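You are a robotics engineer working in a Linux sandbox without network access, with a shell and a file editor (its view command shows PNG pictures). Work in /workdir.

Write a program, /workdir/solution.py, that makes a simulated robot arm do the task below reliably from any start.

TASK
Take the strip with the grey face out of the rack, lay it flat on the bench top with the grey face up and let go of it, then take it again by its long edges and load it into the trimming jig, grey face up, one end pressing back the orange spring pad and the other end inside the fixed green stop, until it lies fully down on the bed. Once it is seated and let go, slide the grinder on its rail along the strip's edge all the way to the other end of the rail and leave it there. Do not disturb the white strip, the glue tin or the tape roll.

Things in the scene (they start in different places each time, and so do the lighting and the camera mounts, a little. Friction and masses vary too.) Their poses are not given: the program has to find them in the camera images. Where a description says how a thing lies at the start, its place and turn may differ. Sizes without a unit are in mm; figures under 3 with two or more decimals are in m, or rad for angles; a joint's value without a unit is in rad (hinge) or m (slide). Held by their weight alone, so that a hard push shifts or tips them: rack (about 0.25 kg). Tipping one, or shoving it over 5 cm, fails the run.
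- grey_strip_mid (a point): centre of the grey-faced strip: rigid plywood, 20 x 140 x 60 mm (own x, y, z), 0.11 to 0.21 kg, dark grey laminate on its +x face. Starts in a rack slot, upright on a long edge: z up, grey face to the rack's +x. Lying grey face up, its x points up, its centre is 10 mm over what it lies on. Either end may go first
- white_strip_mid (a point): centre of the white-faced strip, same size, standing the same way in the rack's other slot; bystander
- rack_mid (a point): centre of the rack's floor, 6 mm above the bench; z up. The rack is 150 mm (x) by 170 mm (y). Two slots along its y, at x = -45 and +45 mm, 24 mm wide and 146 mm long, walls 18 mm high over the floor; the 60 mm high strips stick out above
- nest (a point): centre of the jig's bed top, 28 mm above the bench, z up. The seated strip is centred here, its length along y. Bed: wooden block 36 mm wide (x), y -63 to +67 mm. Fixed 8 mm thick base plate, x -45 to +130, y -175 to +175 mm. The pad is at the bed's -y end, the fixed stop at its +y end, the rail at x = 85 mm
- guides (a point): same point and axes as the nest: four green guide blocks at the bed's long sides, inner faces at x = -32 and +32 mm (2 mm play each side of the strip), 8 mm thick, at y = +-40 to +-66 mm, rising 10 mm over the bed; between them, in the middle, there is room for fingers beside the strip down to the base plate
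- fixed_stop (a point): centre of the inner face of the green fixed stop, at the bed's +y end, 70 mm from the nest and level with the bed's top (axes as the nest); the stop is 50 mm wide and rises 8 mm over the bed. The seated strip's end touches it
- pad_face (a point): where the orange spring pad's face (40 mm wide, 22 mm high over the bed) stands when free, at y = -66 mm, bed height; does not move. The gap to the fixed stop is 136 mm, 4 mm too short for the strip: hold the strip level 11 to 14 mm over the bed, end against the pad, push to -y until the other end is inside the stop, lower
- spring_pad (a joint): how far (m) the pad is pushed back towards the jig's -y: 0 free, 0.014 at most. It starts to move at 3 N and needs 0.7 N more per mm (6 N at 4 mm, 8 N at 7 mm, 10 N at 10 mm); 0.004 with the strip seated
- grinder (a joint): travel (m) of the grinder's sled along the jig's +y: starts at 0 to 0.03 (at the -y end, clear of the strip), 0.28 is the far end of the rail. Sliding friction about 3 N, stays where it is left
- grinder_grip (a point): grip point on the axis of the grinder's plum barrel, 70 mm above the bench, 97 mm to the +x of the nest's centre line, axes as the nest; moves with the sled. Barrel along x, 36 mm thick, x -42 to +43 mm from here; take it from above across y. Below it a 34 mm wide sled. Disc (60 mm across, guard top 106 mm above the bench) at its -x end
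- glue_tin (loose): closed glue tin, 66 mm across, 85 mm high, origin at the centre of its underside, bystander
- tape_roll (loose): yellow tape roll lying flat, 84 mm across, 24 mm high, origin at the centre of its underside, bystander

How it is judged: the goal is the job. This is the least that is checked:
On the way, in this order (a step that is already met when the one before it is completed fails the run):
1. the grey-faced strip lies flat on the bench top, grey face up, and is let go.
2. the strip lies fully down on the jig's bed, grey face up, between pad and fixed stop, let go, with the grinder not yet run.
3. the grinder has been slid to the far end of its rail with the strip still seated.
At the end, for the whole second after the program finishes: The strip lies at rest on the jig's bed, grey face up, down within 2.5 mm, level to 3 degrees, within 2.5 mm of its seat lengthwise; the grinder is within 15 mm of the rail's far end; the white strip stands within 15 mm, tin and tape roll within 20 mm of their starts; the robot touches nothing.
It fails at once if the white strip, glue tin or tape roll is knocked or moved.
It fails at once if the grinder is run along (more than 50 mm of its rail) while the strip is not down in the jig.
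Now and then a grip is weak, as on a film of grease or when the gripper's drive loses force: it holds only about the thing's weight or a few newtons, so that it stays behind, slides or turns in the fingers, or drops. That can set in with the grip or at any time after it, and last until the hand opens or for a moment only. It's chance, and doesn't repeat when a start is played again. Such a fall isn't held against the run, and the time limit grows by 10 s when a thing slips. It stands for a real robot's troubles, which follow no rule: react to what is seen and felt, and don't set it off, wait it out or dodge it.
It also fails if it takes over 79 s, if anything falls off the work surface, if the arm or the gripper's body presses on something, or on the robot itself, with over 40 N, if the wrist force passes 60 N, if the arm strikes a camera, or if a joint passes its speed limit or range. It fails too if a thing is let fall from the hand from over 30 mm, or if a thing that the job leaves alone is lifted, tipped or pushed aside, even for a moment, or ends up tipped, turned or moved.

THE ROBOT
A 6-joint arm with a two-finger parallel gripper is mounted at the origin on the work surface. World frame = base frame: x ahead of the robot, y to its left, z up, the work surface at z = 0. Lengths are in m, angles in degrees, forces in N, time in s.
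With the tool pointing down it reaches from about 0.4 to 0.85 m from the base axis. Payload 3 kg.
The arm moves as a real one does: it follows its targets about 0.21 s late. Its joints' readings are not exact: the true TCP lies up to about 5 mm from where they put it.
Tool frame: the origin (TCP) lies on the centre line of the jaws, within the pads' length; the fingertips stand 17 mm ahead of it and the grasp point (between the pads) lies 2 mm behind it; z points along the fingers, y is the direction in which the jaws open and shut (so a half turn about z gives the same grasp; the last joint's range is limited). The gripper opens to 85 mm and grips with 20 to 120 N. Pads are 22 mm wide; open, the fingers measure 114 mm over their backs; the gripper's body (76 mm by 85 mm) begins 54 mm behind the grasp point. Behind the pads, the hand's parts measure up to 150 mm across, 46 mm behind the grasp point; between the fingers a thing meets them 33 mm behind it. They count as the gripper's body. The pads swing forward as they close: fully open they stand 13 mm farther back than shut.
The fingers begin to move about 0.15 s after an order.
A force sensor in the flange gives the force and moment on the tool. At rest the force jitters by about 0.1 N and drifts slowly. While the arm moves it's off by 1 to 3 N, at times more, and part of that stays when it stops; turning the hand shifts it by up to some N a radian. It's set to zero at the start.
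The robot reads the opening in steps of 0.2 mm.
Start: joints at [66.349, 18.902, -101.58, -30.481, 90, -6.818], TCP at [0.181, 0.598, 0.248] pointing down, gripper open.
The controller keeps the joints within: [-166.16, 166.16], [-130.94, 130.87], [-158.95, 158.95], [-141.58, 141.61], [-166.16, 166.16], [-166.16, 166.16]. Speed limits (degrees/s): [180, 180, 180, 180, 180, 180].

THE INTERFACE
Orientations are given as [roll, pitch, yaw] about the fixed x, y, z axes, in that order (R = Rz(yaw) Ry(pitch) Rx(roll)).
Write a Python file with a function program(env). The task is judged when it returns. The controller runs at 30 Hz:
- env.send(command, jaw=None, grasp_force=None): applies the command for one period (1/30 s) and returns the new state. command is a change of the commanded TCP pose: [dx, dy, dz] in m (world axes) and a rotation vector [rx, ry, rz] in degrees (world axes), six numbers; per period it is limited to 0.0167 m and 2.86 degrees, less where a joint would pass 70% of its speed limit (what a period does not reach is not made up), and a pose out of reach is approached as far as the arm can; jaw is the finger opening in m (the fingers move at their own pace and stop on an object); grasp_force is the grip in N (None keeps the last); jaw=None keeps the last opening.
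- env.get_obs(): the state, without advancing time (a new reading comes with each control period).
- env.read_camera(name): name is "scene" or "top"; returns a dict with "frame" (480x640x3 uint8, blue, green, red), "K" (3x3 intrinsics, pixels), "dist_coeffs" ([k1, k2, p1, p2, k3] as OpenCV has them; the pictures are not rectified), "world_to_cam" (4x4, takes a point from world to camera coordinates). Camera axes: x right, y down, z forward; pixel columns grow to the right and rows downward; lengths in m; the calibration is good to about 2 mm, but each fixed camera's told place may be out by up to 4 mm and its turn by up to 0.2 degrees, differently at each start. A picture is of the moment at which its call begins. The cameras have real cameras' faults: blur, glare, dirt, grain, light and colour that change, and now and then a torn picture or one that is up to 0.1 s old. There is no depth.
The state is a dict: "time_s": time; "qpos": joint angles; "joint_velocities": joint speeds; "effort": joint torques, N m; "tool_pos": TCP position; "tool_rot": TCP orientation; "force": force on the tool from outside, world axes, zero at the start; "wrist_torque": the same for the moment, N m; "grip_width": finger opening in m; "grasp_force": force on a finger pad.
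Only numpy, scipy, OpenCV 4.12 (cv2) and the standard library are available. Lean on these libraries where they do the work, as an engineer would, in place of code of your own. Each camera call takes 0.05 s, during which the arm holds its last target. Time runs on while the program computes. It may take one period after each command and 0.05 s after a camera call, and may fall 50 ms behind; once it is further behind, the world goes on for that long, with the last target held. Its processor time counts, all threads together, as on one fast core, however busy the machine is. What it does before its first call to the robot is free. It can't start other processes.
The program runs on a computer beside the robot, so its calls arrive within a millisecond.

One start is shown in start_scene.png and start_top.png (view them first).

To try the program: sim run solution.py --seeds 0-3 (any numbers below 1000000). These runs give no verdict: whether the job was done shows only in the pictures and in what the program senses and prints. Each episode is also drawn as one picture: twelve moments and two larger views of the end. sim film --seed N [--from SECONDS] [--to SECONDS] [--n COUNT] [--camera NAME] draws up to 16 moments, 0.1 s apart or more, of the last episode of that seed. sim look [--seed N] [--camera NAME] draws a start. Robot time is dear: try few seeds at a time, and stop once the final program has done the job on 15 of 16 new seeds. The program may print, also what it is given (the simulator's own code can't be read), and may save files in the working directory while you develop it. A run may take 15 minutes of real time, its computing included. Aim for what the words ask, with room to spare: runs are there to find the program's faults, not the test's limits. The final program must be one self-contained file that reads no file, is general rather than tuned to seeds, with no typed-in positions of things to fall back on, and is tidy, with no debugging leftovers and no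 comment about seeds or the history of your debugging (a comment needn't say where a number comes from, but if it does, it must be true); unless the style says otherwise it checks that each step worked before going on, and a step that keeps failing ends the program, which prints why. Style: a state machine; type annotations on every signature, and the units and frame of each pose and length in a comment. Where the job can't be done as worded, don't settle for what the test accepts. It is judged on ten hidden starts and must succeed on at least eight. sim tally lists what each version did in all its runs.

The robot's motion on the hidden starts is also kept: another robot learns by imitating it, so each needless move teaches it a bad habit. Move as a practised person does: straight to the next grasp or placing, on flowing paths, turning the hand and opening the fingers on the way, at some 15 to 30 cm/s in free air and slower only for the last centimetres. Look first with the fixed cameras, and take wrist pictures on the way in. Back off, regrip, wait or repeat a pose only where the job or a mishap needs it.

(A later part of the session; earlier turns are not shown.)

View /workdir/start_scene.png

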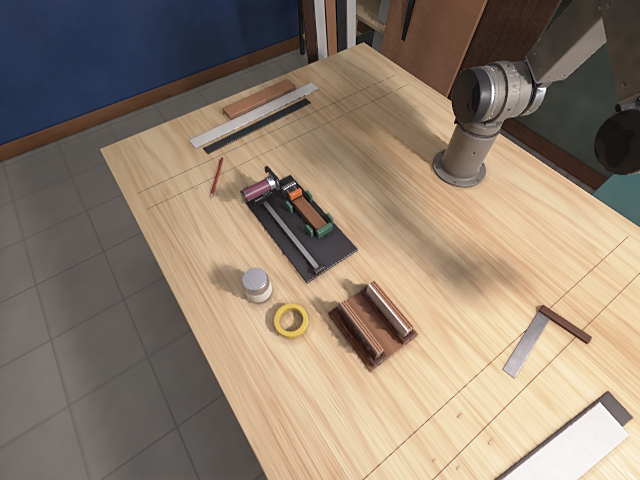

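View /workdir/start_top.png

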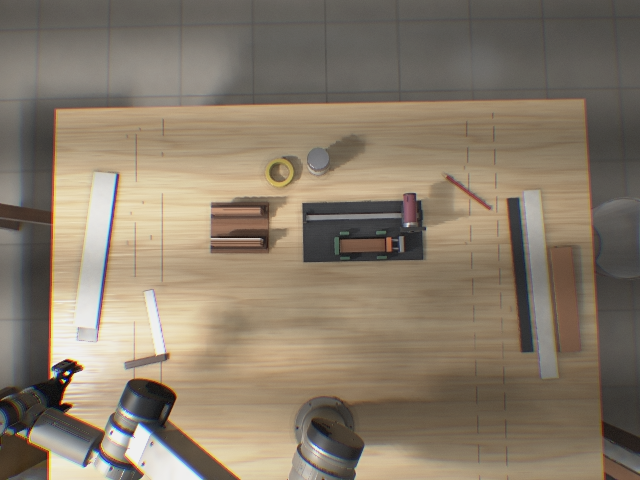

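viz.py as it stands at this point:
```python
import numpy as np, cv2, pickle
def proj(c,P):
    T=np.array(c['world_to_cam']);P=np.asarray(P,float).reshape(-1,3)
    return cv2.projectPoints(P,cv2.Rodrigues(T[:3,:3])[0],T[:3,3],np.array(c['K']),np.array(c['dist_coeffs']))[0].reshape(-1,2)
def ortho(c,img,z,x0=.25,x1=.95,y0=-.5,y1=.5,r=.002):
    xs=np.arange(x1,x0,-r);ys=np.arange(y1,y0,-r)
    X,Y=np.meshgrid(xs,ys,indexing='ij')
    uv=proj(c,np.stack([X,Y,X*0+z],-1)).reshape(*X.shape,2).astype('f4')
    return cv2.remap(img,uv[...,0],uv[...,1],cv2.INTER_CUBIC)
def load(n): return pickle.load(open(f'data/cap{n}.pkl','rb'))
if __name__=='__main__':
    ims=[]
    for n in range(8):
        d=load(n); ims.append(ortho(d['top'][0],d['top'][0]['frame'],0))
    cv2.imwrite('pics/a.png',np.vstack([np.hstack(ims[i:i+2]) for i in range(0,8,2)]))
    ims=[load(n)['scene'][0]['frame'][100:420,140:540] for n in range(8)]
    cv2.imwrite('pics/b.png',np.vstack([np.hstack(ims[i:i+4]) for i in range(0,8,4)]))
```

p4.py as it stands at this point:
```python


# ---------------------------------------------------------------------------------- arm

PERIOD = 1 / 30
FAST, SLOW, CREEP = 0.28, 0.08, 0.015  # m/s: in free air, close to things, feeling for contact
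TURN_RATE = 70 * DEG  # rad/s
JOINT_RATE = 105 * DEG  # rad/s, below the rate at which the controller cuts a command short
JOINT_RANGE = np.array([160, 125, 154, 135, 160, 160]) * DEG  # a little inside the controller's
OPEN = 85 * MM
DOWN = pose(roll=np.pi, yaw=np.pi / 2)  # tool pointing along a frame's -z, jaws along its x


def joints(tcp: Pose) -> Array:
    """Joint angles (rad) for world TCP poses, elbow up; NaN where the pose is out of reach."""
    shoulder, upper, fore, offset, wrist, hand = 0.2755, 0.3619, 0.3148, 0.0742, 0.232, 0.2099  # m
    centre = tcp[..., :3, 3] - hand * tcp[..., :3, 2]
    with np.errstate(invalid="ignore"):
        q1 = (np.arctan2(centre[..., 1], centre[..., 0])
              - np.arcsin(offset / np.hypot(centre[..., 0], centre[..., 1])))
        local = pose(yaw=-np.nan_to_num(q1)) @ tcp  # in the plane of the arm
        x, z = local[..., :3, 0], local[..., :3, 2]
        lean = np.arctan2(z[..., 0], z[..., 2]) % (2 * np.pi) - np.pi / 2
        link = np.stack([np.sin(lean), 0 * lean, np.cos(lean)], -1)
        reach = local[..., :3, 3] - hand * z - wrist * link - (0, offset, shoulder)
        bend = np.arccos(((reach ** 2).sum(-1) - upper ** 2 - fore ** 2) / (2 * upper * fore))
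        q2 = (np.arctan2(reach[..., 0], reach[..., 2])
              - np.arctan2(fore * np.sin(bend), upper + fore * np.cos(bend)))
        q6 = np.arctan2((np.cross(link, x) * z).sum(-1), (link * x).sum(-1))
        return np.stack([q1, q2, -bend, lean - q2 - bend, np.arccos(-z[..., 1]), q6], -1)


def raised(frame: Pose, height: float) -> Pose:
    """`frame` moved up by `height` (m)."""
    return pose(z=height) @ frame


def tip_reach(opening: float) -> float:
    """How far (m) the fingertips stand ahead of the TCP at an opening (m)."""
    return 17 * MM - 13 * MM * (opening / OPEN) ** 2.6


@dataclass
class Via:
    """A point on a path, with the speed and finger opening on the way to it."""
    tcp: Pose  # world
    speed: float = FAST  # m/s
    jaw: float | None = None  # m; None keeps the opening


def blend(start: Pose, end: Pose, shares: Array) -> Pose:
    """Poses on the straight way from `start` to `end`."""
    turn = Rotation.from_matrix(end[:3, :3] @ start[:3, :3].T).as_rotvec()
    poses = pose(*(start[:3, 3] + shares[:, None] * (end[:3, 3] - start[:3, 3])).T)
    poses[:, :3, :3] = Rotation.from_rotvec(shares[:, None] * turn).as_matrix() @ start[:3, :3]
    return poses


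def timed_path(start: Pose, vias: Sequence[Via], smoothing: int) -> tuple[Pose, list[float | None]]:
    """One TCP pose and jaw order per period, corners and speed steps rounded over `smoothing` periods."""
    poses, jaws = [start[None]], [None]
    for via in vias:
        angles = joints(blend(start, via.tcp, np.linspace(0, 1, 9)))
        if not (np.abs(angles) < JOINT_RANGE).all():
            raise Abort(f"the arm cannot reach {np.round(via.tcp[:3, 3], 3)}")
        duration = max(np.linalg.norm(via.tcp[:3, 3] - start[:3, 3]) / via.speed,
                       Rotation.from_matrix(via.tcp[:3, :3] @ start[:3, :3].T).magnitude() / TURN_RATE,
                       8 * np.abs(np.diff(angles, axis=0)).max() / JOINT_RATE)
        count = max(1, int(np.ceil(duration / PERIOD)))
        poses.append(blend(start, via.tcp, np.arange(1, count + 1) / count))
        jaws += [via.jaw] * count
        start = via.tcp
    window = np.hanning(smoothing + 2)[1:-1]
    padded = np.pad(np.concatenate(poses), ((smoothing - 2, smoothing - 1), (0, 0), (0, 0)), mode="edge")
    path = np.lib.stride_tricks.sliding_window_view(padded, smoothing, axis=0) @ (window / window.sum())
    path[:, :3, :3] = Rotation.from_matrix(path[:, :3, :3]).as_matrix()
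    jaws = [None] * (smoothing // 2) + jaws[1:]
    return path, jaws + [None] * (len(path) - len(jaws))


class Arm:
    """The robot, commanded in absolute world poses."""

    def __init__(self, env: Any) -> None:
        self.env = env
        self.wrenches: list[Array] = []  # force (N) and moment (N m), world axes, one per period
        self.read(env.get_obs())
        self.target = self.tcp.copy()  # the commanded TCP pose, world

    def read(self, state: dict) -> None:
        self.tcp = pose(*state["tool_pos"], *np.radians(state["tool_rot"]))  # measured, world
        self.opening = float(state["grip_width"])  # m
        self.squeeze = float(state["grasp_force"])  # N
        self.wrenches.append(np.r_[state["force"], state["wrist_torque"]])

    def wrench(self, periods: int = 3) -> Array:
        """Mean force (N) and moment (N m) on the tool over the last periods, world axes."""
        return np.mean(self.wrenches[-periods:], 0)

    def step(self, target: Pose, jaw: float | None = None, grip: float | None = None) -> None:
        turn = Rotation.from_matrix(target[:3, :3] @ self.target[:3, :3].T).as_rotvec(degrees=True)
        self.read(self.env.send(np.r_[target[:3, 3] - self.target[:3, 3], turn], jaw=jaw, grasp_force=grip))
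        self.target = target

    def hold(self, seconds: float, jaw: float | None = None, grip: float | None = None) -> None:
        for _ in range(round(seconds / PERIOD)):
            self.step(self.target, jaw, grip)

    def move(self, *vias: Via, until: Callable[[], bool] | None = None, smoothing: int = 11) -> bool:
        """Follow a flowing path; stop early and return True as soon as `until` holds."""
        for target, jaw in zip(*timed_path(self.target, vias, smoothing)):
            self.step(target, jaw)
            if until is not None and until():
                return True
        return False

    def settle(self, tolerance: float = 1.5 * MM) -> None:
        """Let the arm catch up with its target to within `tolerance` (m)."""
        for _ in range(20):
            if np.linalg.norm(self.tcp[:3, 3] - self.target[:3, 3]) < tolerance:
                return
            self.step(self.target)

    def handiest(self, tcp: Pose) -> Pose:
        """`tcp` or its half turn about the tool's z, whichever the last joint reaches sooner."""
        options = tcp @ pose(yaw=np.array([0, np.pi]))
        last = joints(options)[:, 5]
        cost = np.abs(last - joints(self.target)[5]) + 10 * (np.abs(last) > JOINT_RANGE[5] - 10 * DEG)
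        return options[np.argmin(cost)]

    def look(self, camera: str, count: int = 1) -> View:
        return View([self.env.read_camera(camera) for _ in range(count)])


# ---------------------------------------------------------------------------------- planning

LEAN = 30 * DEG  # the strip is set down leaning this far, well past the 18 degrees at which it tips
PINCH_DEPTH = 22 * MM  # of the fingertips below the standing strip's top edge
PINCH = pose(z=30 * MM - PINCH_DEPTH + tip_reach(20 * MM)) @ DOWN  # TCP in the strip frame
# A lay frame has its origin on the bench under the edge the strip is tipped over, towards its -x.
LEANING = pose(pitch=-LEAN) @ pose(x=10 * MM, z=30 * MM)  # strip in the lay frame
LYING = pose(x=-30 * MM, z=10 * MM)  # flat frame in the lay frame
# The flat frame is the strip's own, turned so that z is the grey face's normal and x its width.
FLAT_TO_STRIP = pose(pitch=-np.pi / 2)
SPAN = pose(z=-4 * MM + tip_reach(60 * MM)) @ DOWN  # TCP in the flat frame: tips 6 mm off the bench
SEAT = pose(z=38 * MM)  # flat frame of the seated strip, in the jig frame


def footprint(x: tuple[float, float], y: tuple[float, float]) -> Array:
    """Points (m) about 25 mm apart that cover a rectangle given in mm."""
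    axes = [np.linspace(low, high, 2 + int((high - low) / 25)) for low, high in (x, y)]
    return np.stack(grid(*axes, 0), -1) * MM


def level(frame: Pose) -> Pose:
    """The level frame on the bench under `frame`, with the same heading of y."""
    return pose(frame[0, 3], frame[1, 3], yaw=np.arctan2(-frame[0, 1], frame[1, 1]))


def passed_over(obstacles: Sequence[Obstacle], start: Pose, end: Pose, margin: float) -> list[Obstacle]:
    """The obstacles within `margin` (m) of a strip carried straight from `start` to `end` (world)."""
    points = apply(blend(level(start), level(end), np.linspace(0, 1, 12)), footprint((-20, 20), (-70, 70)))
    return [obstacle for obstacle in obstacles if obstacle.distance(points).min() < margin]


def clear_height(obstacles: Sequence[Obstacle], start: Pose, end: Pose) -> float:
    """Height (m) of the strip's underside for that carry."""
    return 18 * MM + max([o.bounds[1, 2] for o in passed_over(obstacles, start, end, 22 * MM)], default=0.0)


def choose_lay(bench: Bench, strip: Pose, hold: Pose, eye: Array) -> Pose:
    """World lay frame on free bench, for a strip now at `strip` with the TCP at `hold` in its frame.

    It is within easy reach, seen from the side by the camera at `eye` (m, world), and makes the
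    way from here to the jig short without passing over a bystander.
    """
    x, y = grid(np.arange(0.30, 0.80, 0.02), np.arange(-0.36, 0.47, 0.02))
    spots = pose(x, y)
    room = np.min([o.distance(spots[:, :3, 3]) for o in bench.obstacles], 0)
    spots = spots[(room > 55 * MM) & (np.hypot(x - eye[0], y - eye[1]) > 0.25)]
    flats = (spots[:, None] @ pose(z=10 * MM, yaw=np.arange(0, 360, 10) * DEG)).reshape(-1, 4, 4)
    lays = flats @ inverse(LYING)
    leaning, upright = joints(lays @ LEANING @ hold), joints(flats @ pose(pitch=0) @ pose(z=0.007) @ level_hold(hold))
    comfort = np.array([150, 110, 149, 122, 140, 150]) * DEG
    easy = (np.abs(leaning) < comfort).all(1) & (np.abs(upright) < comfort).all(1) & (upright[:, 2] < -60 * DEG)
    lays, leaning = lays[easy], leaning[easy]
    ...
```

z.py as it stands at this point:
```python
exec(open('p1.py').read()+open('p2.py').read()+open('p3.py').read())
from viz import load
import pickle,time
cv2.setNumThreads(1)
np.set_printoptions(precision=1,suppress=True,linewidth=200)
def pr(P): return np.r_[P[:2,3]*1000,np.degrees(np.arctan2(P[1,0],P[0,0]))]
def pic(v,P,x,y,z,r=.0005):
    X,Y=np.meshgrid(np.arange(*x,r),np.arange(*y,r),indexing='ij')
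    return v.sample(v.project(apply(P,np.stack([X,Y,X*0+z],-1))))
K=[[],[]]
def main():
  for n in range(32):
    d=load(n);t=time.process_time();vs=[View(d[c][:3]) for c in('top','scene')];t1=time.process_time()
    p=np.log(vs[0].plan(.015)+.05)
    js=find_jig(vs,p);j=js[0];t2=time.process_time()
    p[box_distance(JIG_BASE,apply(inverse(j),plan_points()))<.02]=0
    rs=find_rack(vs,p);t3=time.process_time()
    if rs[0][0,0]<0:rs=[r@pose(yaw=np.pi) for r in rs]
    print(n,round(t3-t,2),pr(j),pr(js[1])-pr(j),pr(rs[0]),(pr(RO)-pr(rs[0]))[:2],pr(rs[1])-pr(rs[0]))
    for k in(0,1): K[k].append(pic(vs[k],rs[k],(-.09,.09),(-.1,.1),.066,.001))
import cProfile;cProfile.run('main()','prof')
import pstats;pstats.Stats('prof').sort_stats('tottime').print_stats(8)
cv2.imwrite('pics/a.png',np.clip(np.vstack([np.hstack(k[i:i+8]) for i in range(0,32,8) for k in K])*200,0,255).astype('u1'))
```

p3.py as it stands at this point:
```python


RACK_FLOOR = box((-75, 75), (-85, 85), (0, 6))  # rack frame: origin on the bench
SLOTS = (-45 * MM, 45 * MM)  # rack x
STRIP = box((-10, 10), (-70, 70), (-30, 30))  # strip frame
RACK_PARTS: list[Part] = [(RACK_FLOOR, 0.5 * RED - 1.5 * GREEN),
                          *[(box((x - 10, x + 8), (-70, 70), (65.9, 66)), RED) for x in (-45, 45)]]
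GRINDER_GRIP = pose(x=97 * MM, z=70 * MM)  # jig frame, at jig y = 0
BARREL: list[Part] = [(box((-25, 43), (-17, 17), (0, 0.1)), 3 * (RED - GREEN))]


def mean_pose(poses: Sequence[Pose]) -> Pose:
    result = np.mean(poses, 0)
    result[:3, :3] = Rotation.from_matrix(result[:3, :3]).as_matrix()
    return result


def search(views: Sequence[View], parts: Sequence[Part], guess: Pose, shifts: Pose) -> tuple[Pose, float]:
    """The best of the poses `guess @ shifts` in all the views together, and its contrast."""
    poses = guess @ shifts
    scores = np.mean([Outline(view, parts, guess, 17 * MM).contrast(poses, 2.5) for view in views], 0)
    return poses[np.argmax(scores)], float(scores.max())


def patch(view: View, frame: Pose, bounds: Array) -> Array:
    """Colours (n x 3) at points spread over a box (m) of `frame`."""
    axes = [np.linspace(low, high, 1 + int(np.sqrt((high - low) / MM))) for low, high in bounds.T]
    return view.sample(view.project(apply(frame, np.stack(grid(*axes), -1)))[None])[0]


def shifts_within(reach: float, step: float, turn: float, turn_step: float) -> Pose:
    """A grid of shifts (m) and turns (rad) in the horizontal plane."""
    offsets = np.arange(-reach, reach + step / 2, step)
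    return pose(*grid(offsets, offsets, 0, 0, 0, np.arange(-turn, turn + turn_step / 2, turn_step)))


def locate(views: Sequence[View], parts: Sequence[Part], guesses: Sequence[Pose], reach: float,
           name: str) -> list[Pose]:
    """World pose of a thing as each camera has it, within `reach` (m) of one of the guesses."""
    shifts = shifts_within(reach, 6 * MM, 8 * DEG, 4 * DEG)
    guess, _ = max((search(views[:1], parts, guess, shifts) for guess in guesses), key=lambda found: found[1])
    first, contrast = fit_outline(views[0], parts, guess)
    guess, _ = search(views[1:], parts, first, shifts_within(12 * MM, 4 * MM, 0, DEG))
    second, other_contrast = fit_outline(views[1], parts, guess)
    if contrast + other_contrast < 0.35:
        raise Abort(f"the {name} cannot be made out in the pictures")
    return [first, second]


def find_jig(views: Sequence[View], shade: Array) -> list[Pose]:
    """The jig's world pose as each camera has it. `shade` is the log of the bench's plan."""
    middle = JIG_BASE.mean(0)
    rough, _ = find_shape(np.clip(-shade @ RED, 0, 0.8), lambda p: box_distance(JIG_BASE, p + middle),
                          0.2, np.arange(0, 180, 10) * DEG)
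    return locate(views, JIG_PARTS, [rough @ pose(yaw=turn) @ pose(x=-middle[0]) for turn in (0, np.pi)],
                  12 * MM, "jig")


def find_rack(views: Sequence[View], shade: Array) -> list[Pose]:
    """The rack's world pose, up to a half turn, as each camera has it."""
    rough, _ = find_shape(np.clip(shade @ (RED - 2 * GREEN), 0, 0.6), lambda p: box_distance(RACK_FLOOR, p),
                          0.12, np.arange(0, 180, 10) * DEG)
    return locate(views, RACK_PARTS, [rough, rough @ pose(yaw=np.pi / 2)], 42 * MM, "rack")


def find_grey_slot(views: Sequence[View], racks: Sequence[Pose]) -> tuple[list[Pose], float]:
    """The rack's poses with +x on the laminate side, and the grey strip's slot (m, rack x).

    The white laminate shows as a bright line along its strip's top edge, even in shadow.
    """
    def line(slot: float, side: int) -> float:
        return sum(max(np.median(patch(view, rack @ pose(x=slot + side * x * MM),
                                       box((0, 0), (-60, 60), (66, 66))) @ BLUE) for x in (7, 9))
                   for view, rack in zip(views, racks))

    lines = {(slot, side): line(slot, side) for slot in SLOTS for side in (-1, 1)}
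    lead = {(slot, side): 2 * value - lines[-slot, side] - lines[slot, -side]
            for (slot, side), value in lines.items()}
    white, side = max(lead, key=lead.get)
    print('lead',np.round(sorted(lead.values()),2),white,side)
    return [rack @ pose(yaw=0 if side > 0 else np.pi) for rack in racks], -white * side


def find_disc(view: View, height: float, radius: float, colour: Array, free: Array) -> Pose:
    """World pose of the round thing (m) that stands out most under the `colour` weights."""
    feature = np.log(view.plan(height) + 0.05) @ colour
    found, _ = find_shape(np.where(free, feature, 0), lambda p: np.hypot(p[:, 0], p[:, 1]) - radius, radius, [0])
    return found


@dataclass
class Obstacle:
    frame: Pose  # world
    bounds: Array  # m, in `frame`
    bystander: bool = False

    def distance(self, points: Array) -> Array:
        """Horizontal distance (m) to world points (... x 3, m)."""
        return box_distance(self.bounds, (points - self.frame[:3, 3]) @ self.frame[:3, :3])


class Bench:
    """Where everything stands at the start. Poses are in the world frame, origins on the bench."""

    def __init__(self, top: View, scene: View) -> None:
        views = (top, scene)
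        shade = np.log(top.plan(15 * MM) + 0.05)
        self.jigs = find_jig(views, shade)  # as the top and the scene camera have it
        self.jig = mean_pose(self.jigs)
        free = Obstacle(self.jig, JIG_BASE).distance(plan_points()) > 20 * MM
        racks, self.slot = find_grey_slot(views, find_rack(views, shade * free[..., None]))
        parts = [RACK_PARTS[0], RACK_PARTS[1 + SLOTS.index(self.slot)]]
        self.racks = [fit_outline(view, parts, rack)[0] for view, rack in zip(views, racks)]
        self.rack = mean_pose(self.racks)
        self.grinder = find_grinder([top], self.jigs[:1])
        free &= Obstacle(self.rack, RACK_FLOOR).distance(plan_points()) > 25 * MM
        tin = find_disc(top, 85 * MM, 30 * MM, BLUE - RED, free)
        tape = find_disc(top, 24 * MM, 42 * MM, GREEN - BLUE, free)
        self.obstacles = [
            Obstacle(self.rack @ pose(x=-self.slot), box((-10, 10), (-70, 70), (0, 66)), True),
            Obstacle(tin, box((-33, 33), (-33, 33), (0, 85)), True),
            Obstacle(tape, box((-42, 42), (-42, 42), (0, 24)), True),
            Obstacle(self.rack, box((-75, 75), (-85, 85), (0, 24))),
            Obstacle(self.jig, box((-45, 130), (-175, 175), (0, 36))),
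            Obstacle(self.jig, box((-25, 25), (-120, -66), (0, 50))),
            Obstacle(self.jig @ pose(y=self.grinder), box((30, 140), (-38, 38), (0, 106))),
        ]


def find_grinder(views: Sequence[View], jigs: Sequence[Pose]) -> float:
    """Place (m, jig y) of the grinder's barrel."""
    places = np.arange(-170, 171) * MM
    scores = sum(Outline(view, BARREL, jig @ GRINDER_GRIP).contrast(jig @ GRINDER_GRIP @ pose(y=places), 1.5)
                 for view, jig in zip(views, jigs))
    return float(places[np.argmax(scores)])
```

```bash
cd /workdir; python3 - <<'E'
s=open('p4.py').read()
s=s[:s.index("    x, y = grid(np.arange(0.30")]
s+='''    x, y = grid(np.arange(0.30, 0.80, 0.02), np.arange(-0.36, 0.47, 0.02))
    spots = pose(x, y, 10 * MM)
    room = np.min([o.distance(spots[:, :3, 3]) for o in bench.obstacles], 0)
    comfort = np.array([150, 110, 150, 122, 140, 150]) * DEG
    usable = ((room > 50 * MM) & (np.hypot(x - eye[0], y - eye[1]) > 0.25) & (np.hypot(x, y) < 0.75)
              & (np.abs(joints(spots @ SPAN)) < comfort)[:, :5].all(1))
    lays = (spots[usable, None] @ pose(yaw=np.arange(0, 360, 10) * DEG) @ inverse(LYING)).reshape(-1, 4, 4)
    angles, now = joints(lays @ LEANING @ hold), joints(strip @ hold)
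    centres, seat = (lays @ LYING)[:, :3, 3], bench.jig @ SEAT
    cost = (np.linalg.norm(centres - strip[:3, 3], axis=1) + np.linalg.norm(centres - seat[:3, 3], axis=1)
            + 0.10 * np.abs(angles - now).max(1) + 0.08 * np.arccos(np.abs(lays[:, :3, 1] @ seat[:3, 1]) - 1e-9))
    easy = np.flatnonzero((np.abs(angles) < comfort).all(1) & (np.abs(angles - now) < 150 * DEG).all(1))
    easy = easy[np.argsort(cost[easy])][:2500]
    low = apply(lays[easy], np.vstack([footprint((-65, 5), (-70, 70)), footprint((-95, 35), (-20, 20))]))
    high = apply(lays[easy], footprint((-150, 50), (-42, 42)))  # under the leaning hand's knuckles and body
    room = np.min([o.distance(low).min(1) for o in bench.obstacles]
                  + [o.distance(high).min(1) for o in bench.obstacles if o.bounds[1, 2] > 25 * MM], 0)
    bystanders = [o for o in bench.obstacles if o.bystander]
    best, least = None, np.inf
    for index, gap in list(zip(easy[room > 20 * MM], room[room > 20 * MM]))[:400]:
        total = cost[index] + 6 * max(0.0, 35 * MM - gap)
        if total < least:
            total += 0.25 * len(passed_over(bystanders, strip, lays[index], 22 * MM)
                                + passed_over(bystanders, lays[index] @ LYING, seat, 22 * MM))
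        if total < least:
            best, least = lays[index], total
    if best is None:
        raise Abort("there is no free place on the bench to lay the strip")
    return best
'''
open('p4.py','w').write(s)
E
cat > z.py <<'E'
exec(''.join(open(f'p{i}.py').read() for i in(1,2,3,4)))
from viz import load
import pickle,time
cv2.setNumThreads(1)
np.set_printoptions(precision=1,suppress=True,linewidth=200)
def pr(P): return np.r_[P[:2,3]*1000,np.degrees(np.arctan2(P[1,0],P[0,0]))]
ims=[]
for n in range(32):
    d=load(n);t=time.process_time();vs=[View(d[c][:3]) for c in('top','scene')]
    b=Bench(*vs);t1=time.process_time()
    st=b.rack@pose(x=b.slot,z=.036)
    L=choose_lay(b,st,PINCH,vs[1].eye);t2=time.process_time()
    print(n,round(t1-t,2),round(t2-t1,2),pr(b.rack),pr(b.racks[1])-pr(b.racks[0]),b.grinder,pr(L),np.degrees(joints(L@LEANING@PINCH)),clear_height(b.obstacles,st,L))
    im=np.clip(vs[0].plan(.02)*170,0,255).astype('u1')
    def dr(F,B,c):
        q=apply(F,np.array([[B[i,0],B[j,1],0] for i,j in((0,0),(0,1),(1,1),(1,0))]))[:,:2]
        cv2.polylines(im,[((q-AREA[0])/CELL)[:,::-1].round().astype(int)],True,c)
    for o in b.obstacles: dr(o.frame,o.bounds,(0,0,255) if o.bystander else (0,255,255))
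    dr(L,box((-60,0),(-70,70),(0,0)),(0,160,0));dr(L,box((-150,50),(-42,42),(0,0)),(255,0,0))
    ims.append(im)
cv2.imwrite('pics/a.png',np.vstack([np.hstack(ims[i:i+4]) for i in range(0,32,4)]))
E
OMP_NUM_THREADS=1 python3 z.py
```

View /workdir/pics/a.png

```text
lead [-1.5 -1.1 -0.1  2.6] 0.045 -1
0 0.4 0.5 [514.4 260.4 -22. ] [-0.9  3.1 -0.4] -0.11900000000000001 [608.2 429.7 -20. ] [ 37.6  61.5 -92.5 -81.2  65.  -36.3] 0.042
lead [-2.1 -1.5  0.6  3. ] -0.045 1
1 0.39 0.41 [408.9 389.   10.8] [-0.5  3.1 -0.6] -0.11800000000000001 [543.  200.7 -40. ] [  23.9   53.3 -125.2 -102.7   63.3  -29.5] 0.042
lead [-2.3 -1.8  0.5  3.6] -0.045 1
2 0.17 0.21 [519.1 398.1  18.8] [ 5.3 -6.1 -0.4] -0.127 [609.5 194.8 -10. ] [  15.9   62.6 -117.2 -117.2   77.4  -67.2] 0.042
lead [-0.9 -0.6 -0.2  1.7] 0.045 -1
3 0.38 0.27 [533.  339.5 -14.7] [-9.4 -2.7 -0.6] -0.122 [435. 154. -60.] [  25.6   43.7 -142.2  -98.5   60.1   -5.1] 0.042
lead [-1.8 -1.7 -0.1  3.6] -0.045 -1
4 0.18 0.86 [392.3 370.2 -16.7] [ 0.7 -1.2  0.2] -0.124 [475.  94. -60.] [  16.7   48.6 -140.1 -106.4   60.9  -15.3] 0.084
lead [-2.1 -1.1  0.8  2.4] -0.045 1
5 0.18 0.21 [447.2 310.4   0.9] [-1.   2.   0.3] -0.11 [629.5 145.2  10. ] [   5.5   64.2 -117.5 -121.7   92.2  -93.9] 0.042
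lead [-1.9 -0.5  0.2  2.1] -0.045 -1
6 0.18 0.21 [480.2 317.   -8.5] [11.2  3.1  0.2] -0.133 [326. 305. -30.] [  49.2   49.  -146.3 -111.5   60.6  -12.5] 0.042
lead [-2.1 -0.6  0.6  2.2] 0.045 1
7 0.2 0.24 [469.  419.5   8.8] [ 5.7  3.9 -0.3] -0.11900000000000001 [463.  200.7 -40. ] [  28.    52.7 -137.9 -112.8   62.4  -25. ] 0.042
lead [-2.1 -1.7  0.3  3.4] 0.045 1
8 0.21 0.21 [606.5 359.9  30.4] [9.8 3.9 0.4] -0.12 [506. 185. -30.] [  22.6   58.3 -133.4 -121.    66.6  -41.4] 0.042
lead [-2.2 -1.   0.3  3. ] 0.045 1
9 0.19 0.33 [499.3 290.9   4.7] [ 8.   1.2 -0.1] -0.11900000000000001 [346. 285. -30.] [  45.3   51.8 -146.6 -116.8   61.1  -16.9] 0.042
lead [-1.2 -0.9 -0.   2.1] 0.045 1
10 0.41 0.44 [414.7 265.4  13.9] [-7.6  1.3  0.3] -0.11800000000000001 [330. 440.   0.] [  56.1   56.6 -131.2 -115.6   65.5  -37.8] 0.042
lead [-1.9 -1.5  0.1  3.4] -0.045 -1
11 0.18 0.8 [374.8 294.6 -15.7] [ 4.7 -1.6  0.8] -0.123 [430.3  11.8 -70. ] [   7.8   51.6 -149.3 -117.9   60.7  -14. ] 0.084
lead [-1.8 -1.8  0.3  3.2] -0.045 -1
12 0.18 0.81 [414.9 239.9  -5.5] [3.4 0.2 0.1] -0.121 [623.  280.7 -40. ] [  27.6   55.7 -103.9  -82.    62.5  -25.4] 0.084
lead [-2.1 -0.4  0.7  1.8] -0.045 1
13 0.19 0.2 [472.  403.6  13.1] [15.2 -2.1 -0.1] -0.13 [589.5 214.8 -10. ] [  18.7   62.3 -119.3 -118.4   76.1  -64.7] 0.042
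lead [-1.8 -1.6  0.5  2.8] -0.045 -1
14 0.22 0.34 [494.9 236.5 -34.2] [-4.1 -0.6 -0.2] -0.126 [343.  280.7 -40. ] [  45.7   44.4 -145.5 -102.3   60.1   -5. ] 0.042
lead [-1.5 -0.9 -0.1  2.5] 0.045 -1
15 0.19 0.32 [409.5 289.1 -24.6] [ 4.1  0.8 -0.2] -0.124 [609.5 194.8 -10. ] [  15.9   62.6 -117.2 -117.2   77.4  -67.2] 0.042
lead [-1.7 -1.6  0.3  3. ] -0.045 1
16 0.39 0.4 [443.  203.8   0.9] [ 3.1 -1.3 -0.6] -0.115 [610. 340.   0.] [  27.8   63.3 -105.9 -106.3   76.5  -65.5] 0.042
lead [-1.8 -1.7  0.1  3.4] 0.045 -1
17 0.39 0.3 [523.8 377.2   0.4] [-4.4 -1.6 -0.1] -0.136 [610. 180.   0.] [  12.1   63.9 -118.6 -122.    84.   -79.5] 0.042
lead [-2.1 -1.1  0.4  2.8] -0.045 1
18 0.2 0.22 [533.3 397.6  -4.2] [-2.8  4.3 -0.1] -0.11800000000000001 [568.2 189.7 -20. ] [  18.8   60.7 -123.8 -118.7   71.8  -55.2] 0.042
lead [-2.3 -1.6  0.2  3.8] 0.045 1
19 0.2 0.39 [429.8 284.5   2.2] [6.1 4.7 0.4] -0.113 [ 394.8 -149.5 -100. ] [ -14.1   45.5 -149.1 -106.9   60.1   -4.7] 0.042
lead [-1.6 -1.2  0.   2.8] -0.045 -1
20 0.21 0.22 [575.8 237.5  -8.4] [-5.1 -5.4  0.3] -0.133 [415.  94. -60.] [  19.1   51.  -149.9 -117.1   60.6  -12.5] 0.042
lead [-1.7 -1.3  0.5  2.6] -0.045 1
21 0.2 0.23 [409.8 275.9  -1.1] [ 7.7 -0.8 -0. ] -0.126 [499.3  77.  -50. ] [  12.8   55.4 -138.3 -118.5   63.6  -30.7] 0.042
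lead [-2.2 -1.1  0.8  2.6] -0.045 1
22 0.2 0.23 [561.4 368.2  12.2] [-7.6 -1.9 -0.1] -0.129 [609.5 154.8 -10. ] [  11.6   63.2 -119.4 -120.8   79.4  -71. ] 0.042
lead [-2.3 -1.7  0.6  3.4] -0.045 1
23 0.19 0.22 [388.4 278.8  -5.1] [1.9 5.4 0.3] -0.131 [475.  54. -60.] [  11.7   52.  -142.  -114.3   61.7  -20.9] 0.042
lead [-1.9 -1.6  0.1  3.4] -0.045 -1
24 0.18 0.38 [429.8 224.6  -7.5] [7.1 2.2 0.4] -0.116 [329.5 374.8 -10. ] [  52.8   55.8 -139.4 -120.    63.6  -30.7] 0.042
lead [-1.8 -1.8 -0.   3.6] -0.045 -1
25 0.2 0.25 [572.2 264.9 -10.8] [ 2.1 -1.1 -0.5] -0.133 [495.  54. -60.] [  11.2   51.3 -138.6 -110.5   61.8  -21.5] 0.042
lead [-1.7 -0.4  0.5  1.6] 0.045 1
26 0.19 0.26 [498.2 312.9   0.2] [3.8 2.9 0.1] -0.137 [455.  74. -60.] [  14.9   51.1 -144.5 -114.2   61.1  -17.3] 0.042
lead [-1.7 -1.4  0.3  2.8] 0.045 -1
27 0.22 0.21 [560.9 208.3 -28.6] [1.3 3.  0.1] -0.117 [425.2  -9.5 -80. ] [   5.3   45.7 -148.7 -107.1   60.1   -5.4] 0.054000000000000006
lead [-1.9 -1.5  0.2  3.3] -0.045 -1
28 0.18 0.52 [390.8 270.5  -8. ] [ 2.1  1.1 -0.1] -0.138 [563.   80.7 -40. ] [  10.3   58.1 -128.4 -116.8   67.4  -43.8] 0.084
lead [-1.2 -0.7 -0.   1.9] -0.045 1
29 0.27 0.22 [409.1 398.9   9.7] [ 1.3 -2.3 -0.1] -0.111 [523.  200.7 -40. ] [  24.9   52.9 -128.5 -105.2   63.1  -28.5] 0.042
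lead [-1.6 -1.5  0.2  2.8] -0.045 1
30 0.19 0.22 [513.2 200.1  -3.3] [4.4 8.7 0.1] -0.135 [610. 400.   0.] [ 32.7  64.  -99.1 -99.1  74.3 -61. ] 0.042
lead [-2.4 -1.6  0.6  3.4] 0.045 1
31 0.2 0.21 [595.6 253.8  12.9] [ 6.9 -4.6 -0.4] -0.121 [455.  74. -60.] [  14.9   51.1 -144.5 -114.2   61.1  -17.3] 0.042
```

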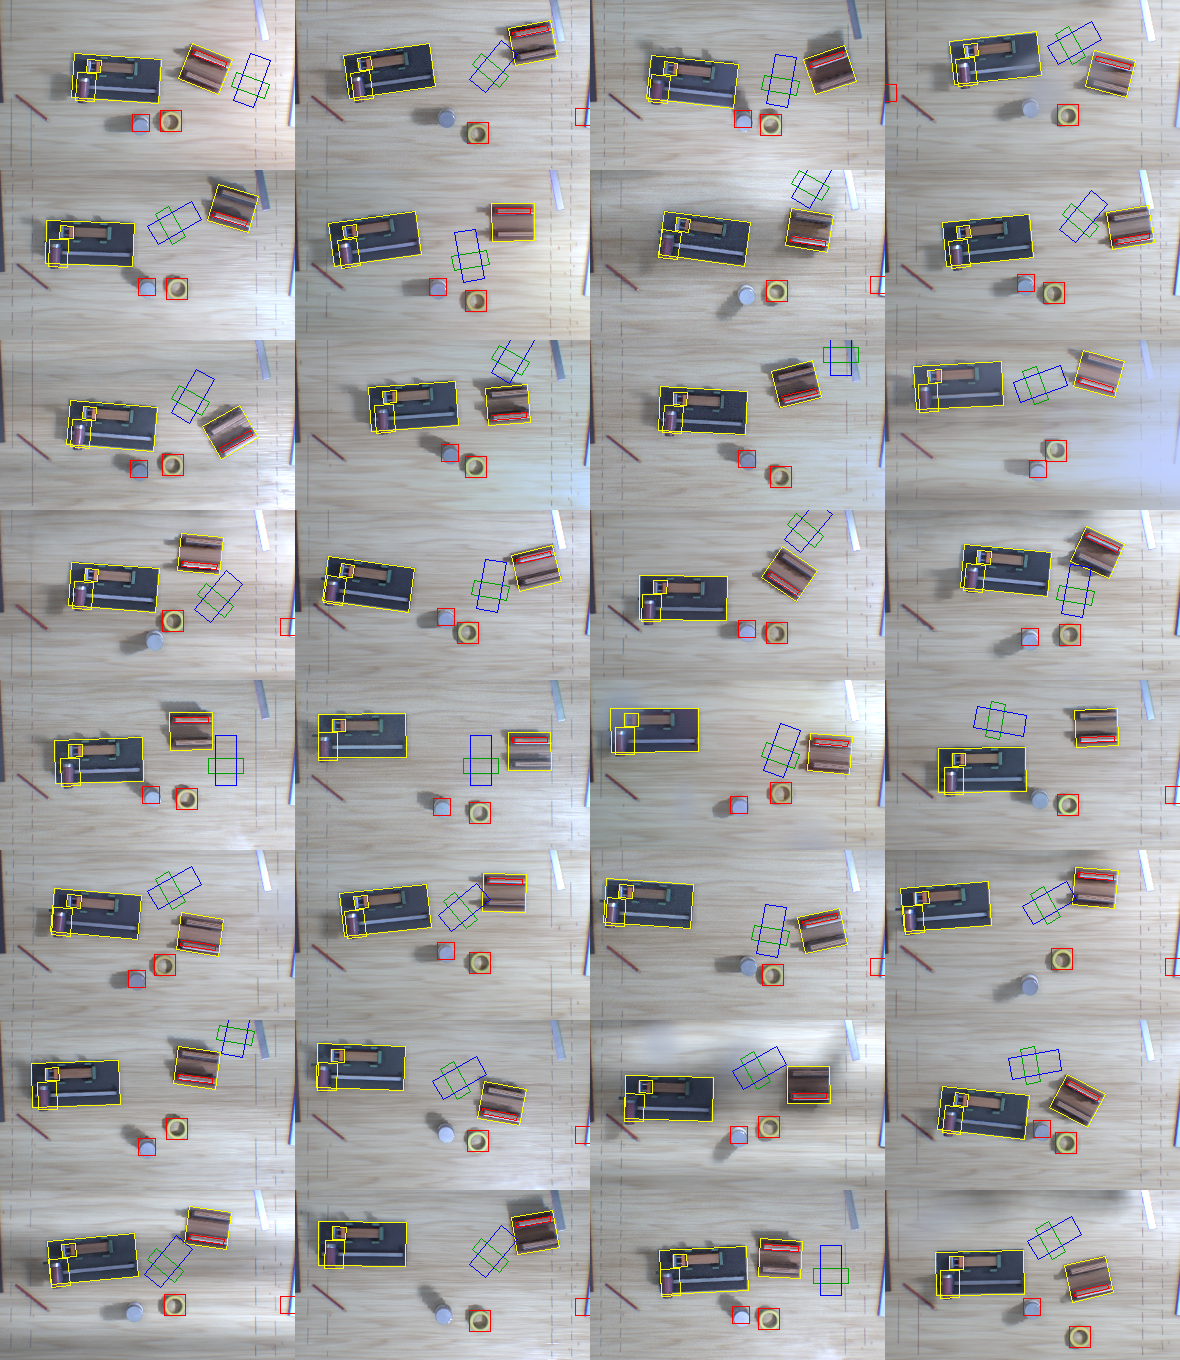

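```bash
cd /workdir; python3 - <<'E'
s=open('p3.py').read()
a=s.index("    feature = np.log(view.plan(height)");b=s.index("@dataclass\nclass Obstacle")
s=s[:a]+'''    feature = np.where(free, np.log(view.plan(height) + 0.05) @ colour, 0).astype(np.float32)
    size = round(1.6 * radius / CELL) | 1
    inside, around = cv2.blur(feature, (size, size)), np.pad(cv2.blur(feature, (5, 5)), 30, mode="edge")
    rims = []
    for angle in np.arange(0, 180, 30) * DEG:  # the brightest pair of opposite rims rules out long things
        step = np.round((radius + 20 * MM) / CELL * np.array([np.cos(angle), np.sin(angle)])).astype(int)
        rims.append((np.roll(around, step, (0, 1)) + np.roll(around, -step, (0, 1)))[30:-30, 30:-30] / 2)
    column, row = cv2.minMaxLoc(inside - np.max(rims, 0))[3]
    return pose(*(AREA[0] + CELL * np.array([row, column])))


'''+s[b:]
s=s.replace("    print('lead',np.round(sorted(lead.values()),2),white,side)\n","")
open('p3.py','w').write(s)
s=open('p4.py').read()
s=s.replace("np.arange(-0.36, 0.47, 0.02)","np.arange(-0.36, 0.37, 0.02)").replace("total += 0.25 *","total += 0.12 *")
s=s.replace("    room = np.min([o.distance(low).min(1) for o in bench.obstacles]\n","    room = np.min([o.distance(low).min(1) for o in bench.obstacles] + [0.45 - np.abs(low[..., 1]).max(1)]\n")
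open('p4.py','w').write(s)
E
cat > p5.py <<'E'


def program(env):
    cv2.setNumThreads(1)
    mark=getattr(env,'mark',lambda *a:None)
    arm = Arm(env)
    top,scene=arm.look('top',3),arm.look('scene',3)
    bench=Bench(top,scene)
    strip=bench.rack@pose(x=bench.slot,z=.036)
    grasp=arm.handiest(strip@PINCH);hold=inverse(strip)@grasp
    lay=choose_lay(bench,strip,hold,scene.eye)
    mark('go',dict(jigs=bench.jigs,lay=lay,strip=strip))
    arm.move(Via(raised(grasp,.07),FAST,.046),Via(raised(grasp,.02),.15),Via(grasp,SLOW))
    arm.settle();mark('close')
    for w in np.arange(.046,.016,-.001): arm.step(arm.target,w,20)
    arm.hold(.3,0,50);mark('lift')
    h=clear_height(bench.obstacles,strip,lay)
    down=lay@LEANING@hold
    arm.move(Via(raised(grasp,h),.15),Via(raised(down,h)),Via(raised(down,.006),.12))
    arm.settle();mark('touch');w0=arm.wrench()
    arm.move(Via(raised(down,-.004),.012),until=lambda:arm.wrench(2)[2]-w0[2]>5,smoothing=3)
    mark('open')
    base=arm.tcp.copy();arm.step(base)
    arm.hold(.2)
    side=lay[:3,:3]@pose(pitch=-LEAN)[:3,:3]
    for s in np.linspace(0,1,22):
        w=.02+.065*s;t=base.copy()
        t[:3,3]+=side@np.array([-.024*s,0,-(tip_reach(.02)-tip_reach(w))])
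        arm.step(t,w)
    flat=lay@LYING;g=arm.handiest(flat@SPAN)
    mark('rise')
    arm.move(Via(pose(*(-.008*lay[:3,0]))@arm.target,SLOW),Via(raised(g,.03),.15))
    arm.settle();mark('look',dict(flat=flat));arm.look('scene');arm.look('top')
    arm.move(Via(g,SLOW));arm.settle();mark('close2')
    arm.hold(.5,0,80);mark('lift2');arm.look('scene')
    hold=inverse(flat)@g
    seat=bench.jig@SEAT
    over=arm.handiest(seat@pose(y=.011,z=.014)@SPAN)
    h=clear_height(bench.obstacles,flat,seat)
    arm.move(Via(raised(g,h),.15),Via(raised(over,max(h,.06)-.042)),Via(over,SLOW))
    arm.settle();mark('over');w0=arm.wrench();arm.look('scene');arm.look('top')
    ax=bench.jig[:3,1]
    mark('push')
    for i in range(75):
        f=(arm.wrench(3)-w0)[:3]@ax
        if f>7.5:break
        arm.step(pose(*(-ax*min(.018,.003*(8.7-f))*PERIOD))@arm.target)
    mark('lower');arm.look('scene')
    arm.move(Via(raised(arm.target,-.019),.012),until=lambda:(arm.wrench(2)-w0)[2]>13,smoothing=3)
    mark('stop');arm.hold(.5);mark('release');arm.look('scene')
    arm.hold(.4,.076)
    gr=arm.handiest(bench.jig@pose(y=bench.grinder)@GRINDER_GRIP@pose(yaw=-np.pi/2)@DOWN)
    mark('toGr')
    arm.move(Via(raised(arm.target,.09),.2),Via(raised(gr,.07),FAST,.06),Via(gr,.12))
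    arm.settle();mark('close3');arm.look('scene');arm.look('top');arm.hold(.5,0,25);mark('slide')
    end=pose(*(ax*(.13-bench.grinder)))@gr
    w0=arm.wrench()
    arm.move(Via(end,.18));arm.settle();mark('end')
    arm.move(Via(pose(*(ax*.02))@end,.015),until=lambda:(arm.wrench(2)-w0)[:3]@ax<-10,smoothing=3)
    mark('hit',dict(y=(inverse(bench.jig)@arm.tcp)[1,3]));arm.step(arm.tcp)
    arm.hold(.4,.06);arm.move(Via(raised(arm.target,.08),.2));arm.settle();arm.look('scene');arm.look('top')
E
cat > wrap.py <<'E'


_program=program
class _Env:
    def __init__(s,e): s.e=e;s.log=[];s.pics=[];s.marks=[];s.o=e.get_obs()
    def get_obs(s): s.o=s.e.get_obs();return s.o
    def send(s,c,jaw=None,grasp_force=None):
        s.o=s.e.send(c,jaw=jaw,grasp_force=grasp_force);s.log.append((np.array(c),jaw,s.o));return s.o
    def read_camera(s,n):
        r=s.e.read_camera(n);s.pics.append((n,len(s.log),s.o,r));return r
    def mark(s,n,d=None): s.marks.append((n,len(s.log),s.o['time_s'],d))
def program(env):
    import pickle
    e=_Env(env)
    try: _program(e)
    finally:
        n='%04d'%(int(e.pics[0][3]['world_to_cam'][0,3]*1e7)%10000)
        print('log',n,' '.join('%s@%.1f'%(m[0],m[2]) for m in e.marks))
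        pickle.dump((e.log,e.pics,e.marks),open(f'data/run{n}.pkl','wb'))
E
OMP_NUM_THREADS=1 python3 z.py >/dev/null; cat p1.py p2.py p3.py p4.py p5.py wrap.py > dev.py; sim run dev.py --seeds 0-1
```

View /workdir/pics/a.png

```text
seed 0: stopped at 22.25 s: the program stopped with an error, or used up its computing time (22.25 s, 0.23 s of it while the program computed)
  peaks (forces smoothed over 0.04 s; joint_speed as a share of its limit): {'wrist_N': 59.7, 'joint_speed': 0.37}
  printed:
    Traceback (most recent call last):
      File "/workdir/dev.py", line 641, in program
        try: _program(e)
             ~~~~~~~~^^^
      File "/workdir/dev.py", line 623, in program
        arm.move(Via(end,.18));arm.settle();mark('end')
        ~~~~~~~~^^^^^^^^^^^^^^
      File "/workdir/dev.py", line 471, in move
        for target, jaw in zip(*timed_path(self.target, vias, smoothing)):
                                ~~~~~~~~~~^^^^^^^^^^^^^^^^^^^^^^^^^^^^^^
      File "/workdir/dev.py", line 425, in timed_path
        raise Abort(f"the arm cannot reach {np.round(via.tcp[:3, 3], 3)}")
    program.Abort: the arm cannot reach [0.511 0.015 0.07 ]
    log 6424 go@0.0 close@3.5 lift@4.8 touch@6.9 open@7.7 rise@8.6 look@10.0 close2@11.1 lift2@11.6 over@15.8 push@15.8 lower@17.2 stop@17.6 release@18.1 toGr@18.6 close3@21.6 slide@22.2
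seed 1: stopped at 22.96 s: the force at the wrist passed 60 N (22.96 s, 0.14 s of it while the program computed)
  peaks (forces smoothed over 0.04 s; joint_speed as a share of its limit): {'wrist_N': 60.31, 'joint_speed': 0.54}
  printed:
    log 4700 go@0.0 close@3.2 lift@4.5 touch@6.6 open@7.4 rise@8.4 look@10.0 close2@11.1 lift2@11.6 over@15.3 push@15.3 lower@16.7 stop@17.2 release@17.7 toGr@18.1 close3@21.2 slide@21.8
seed 0 drawn, picture: /workdir/pics/film_35_0.png
seed 1 drawn, picture: /workdir/pics/film_35_1.png
2 run
```

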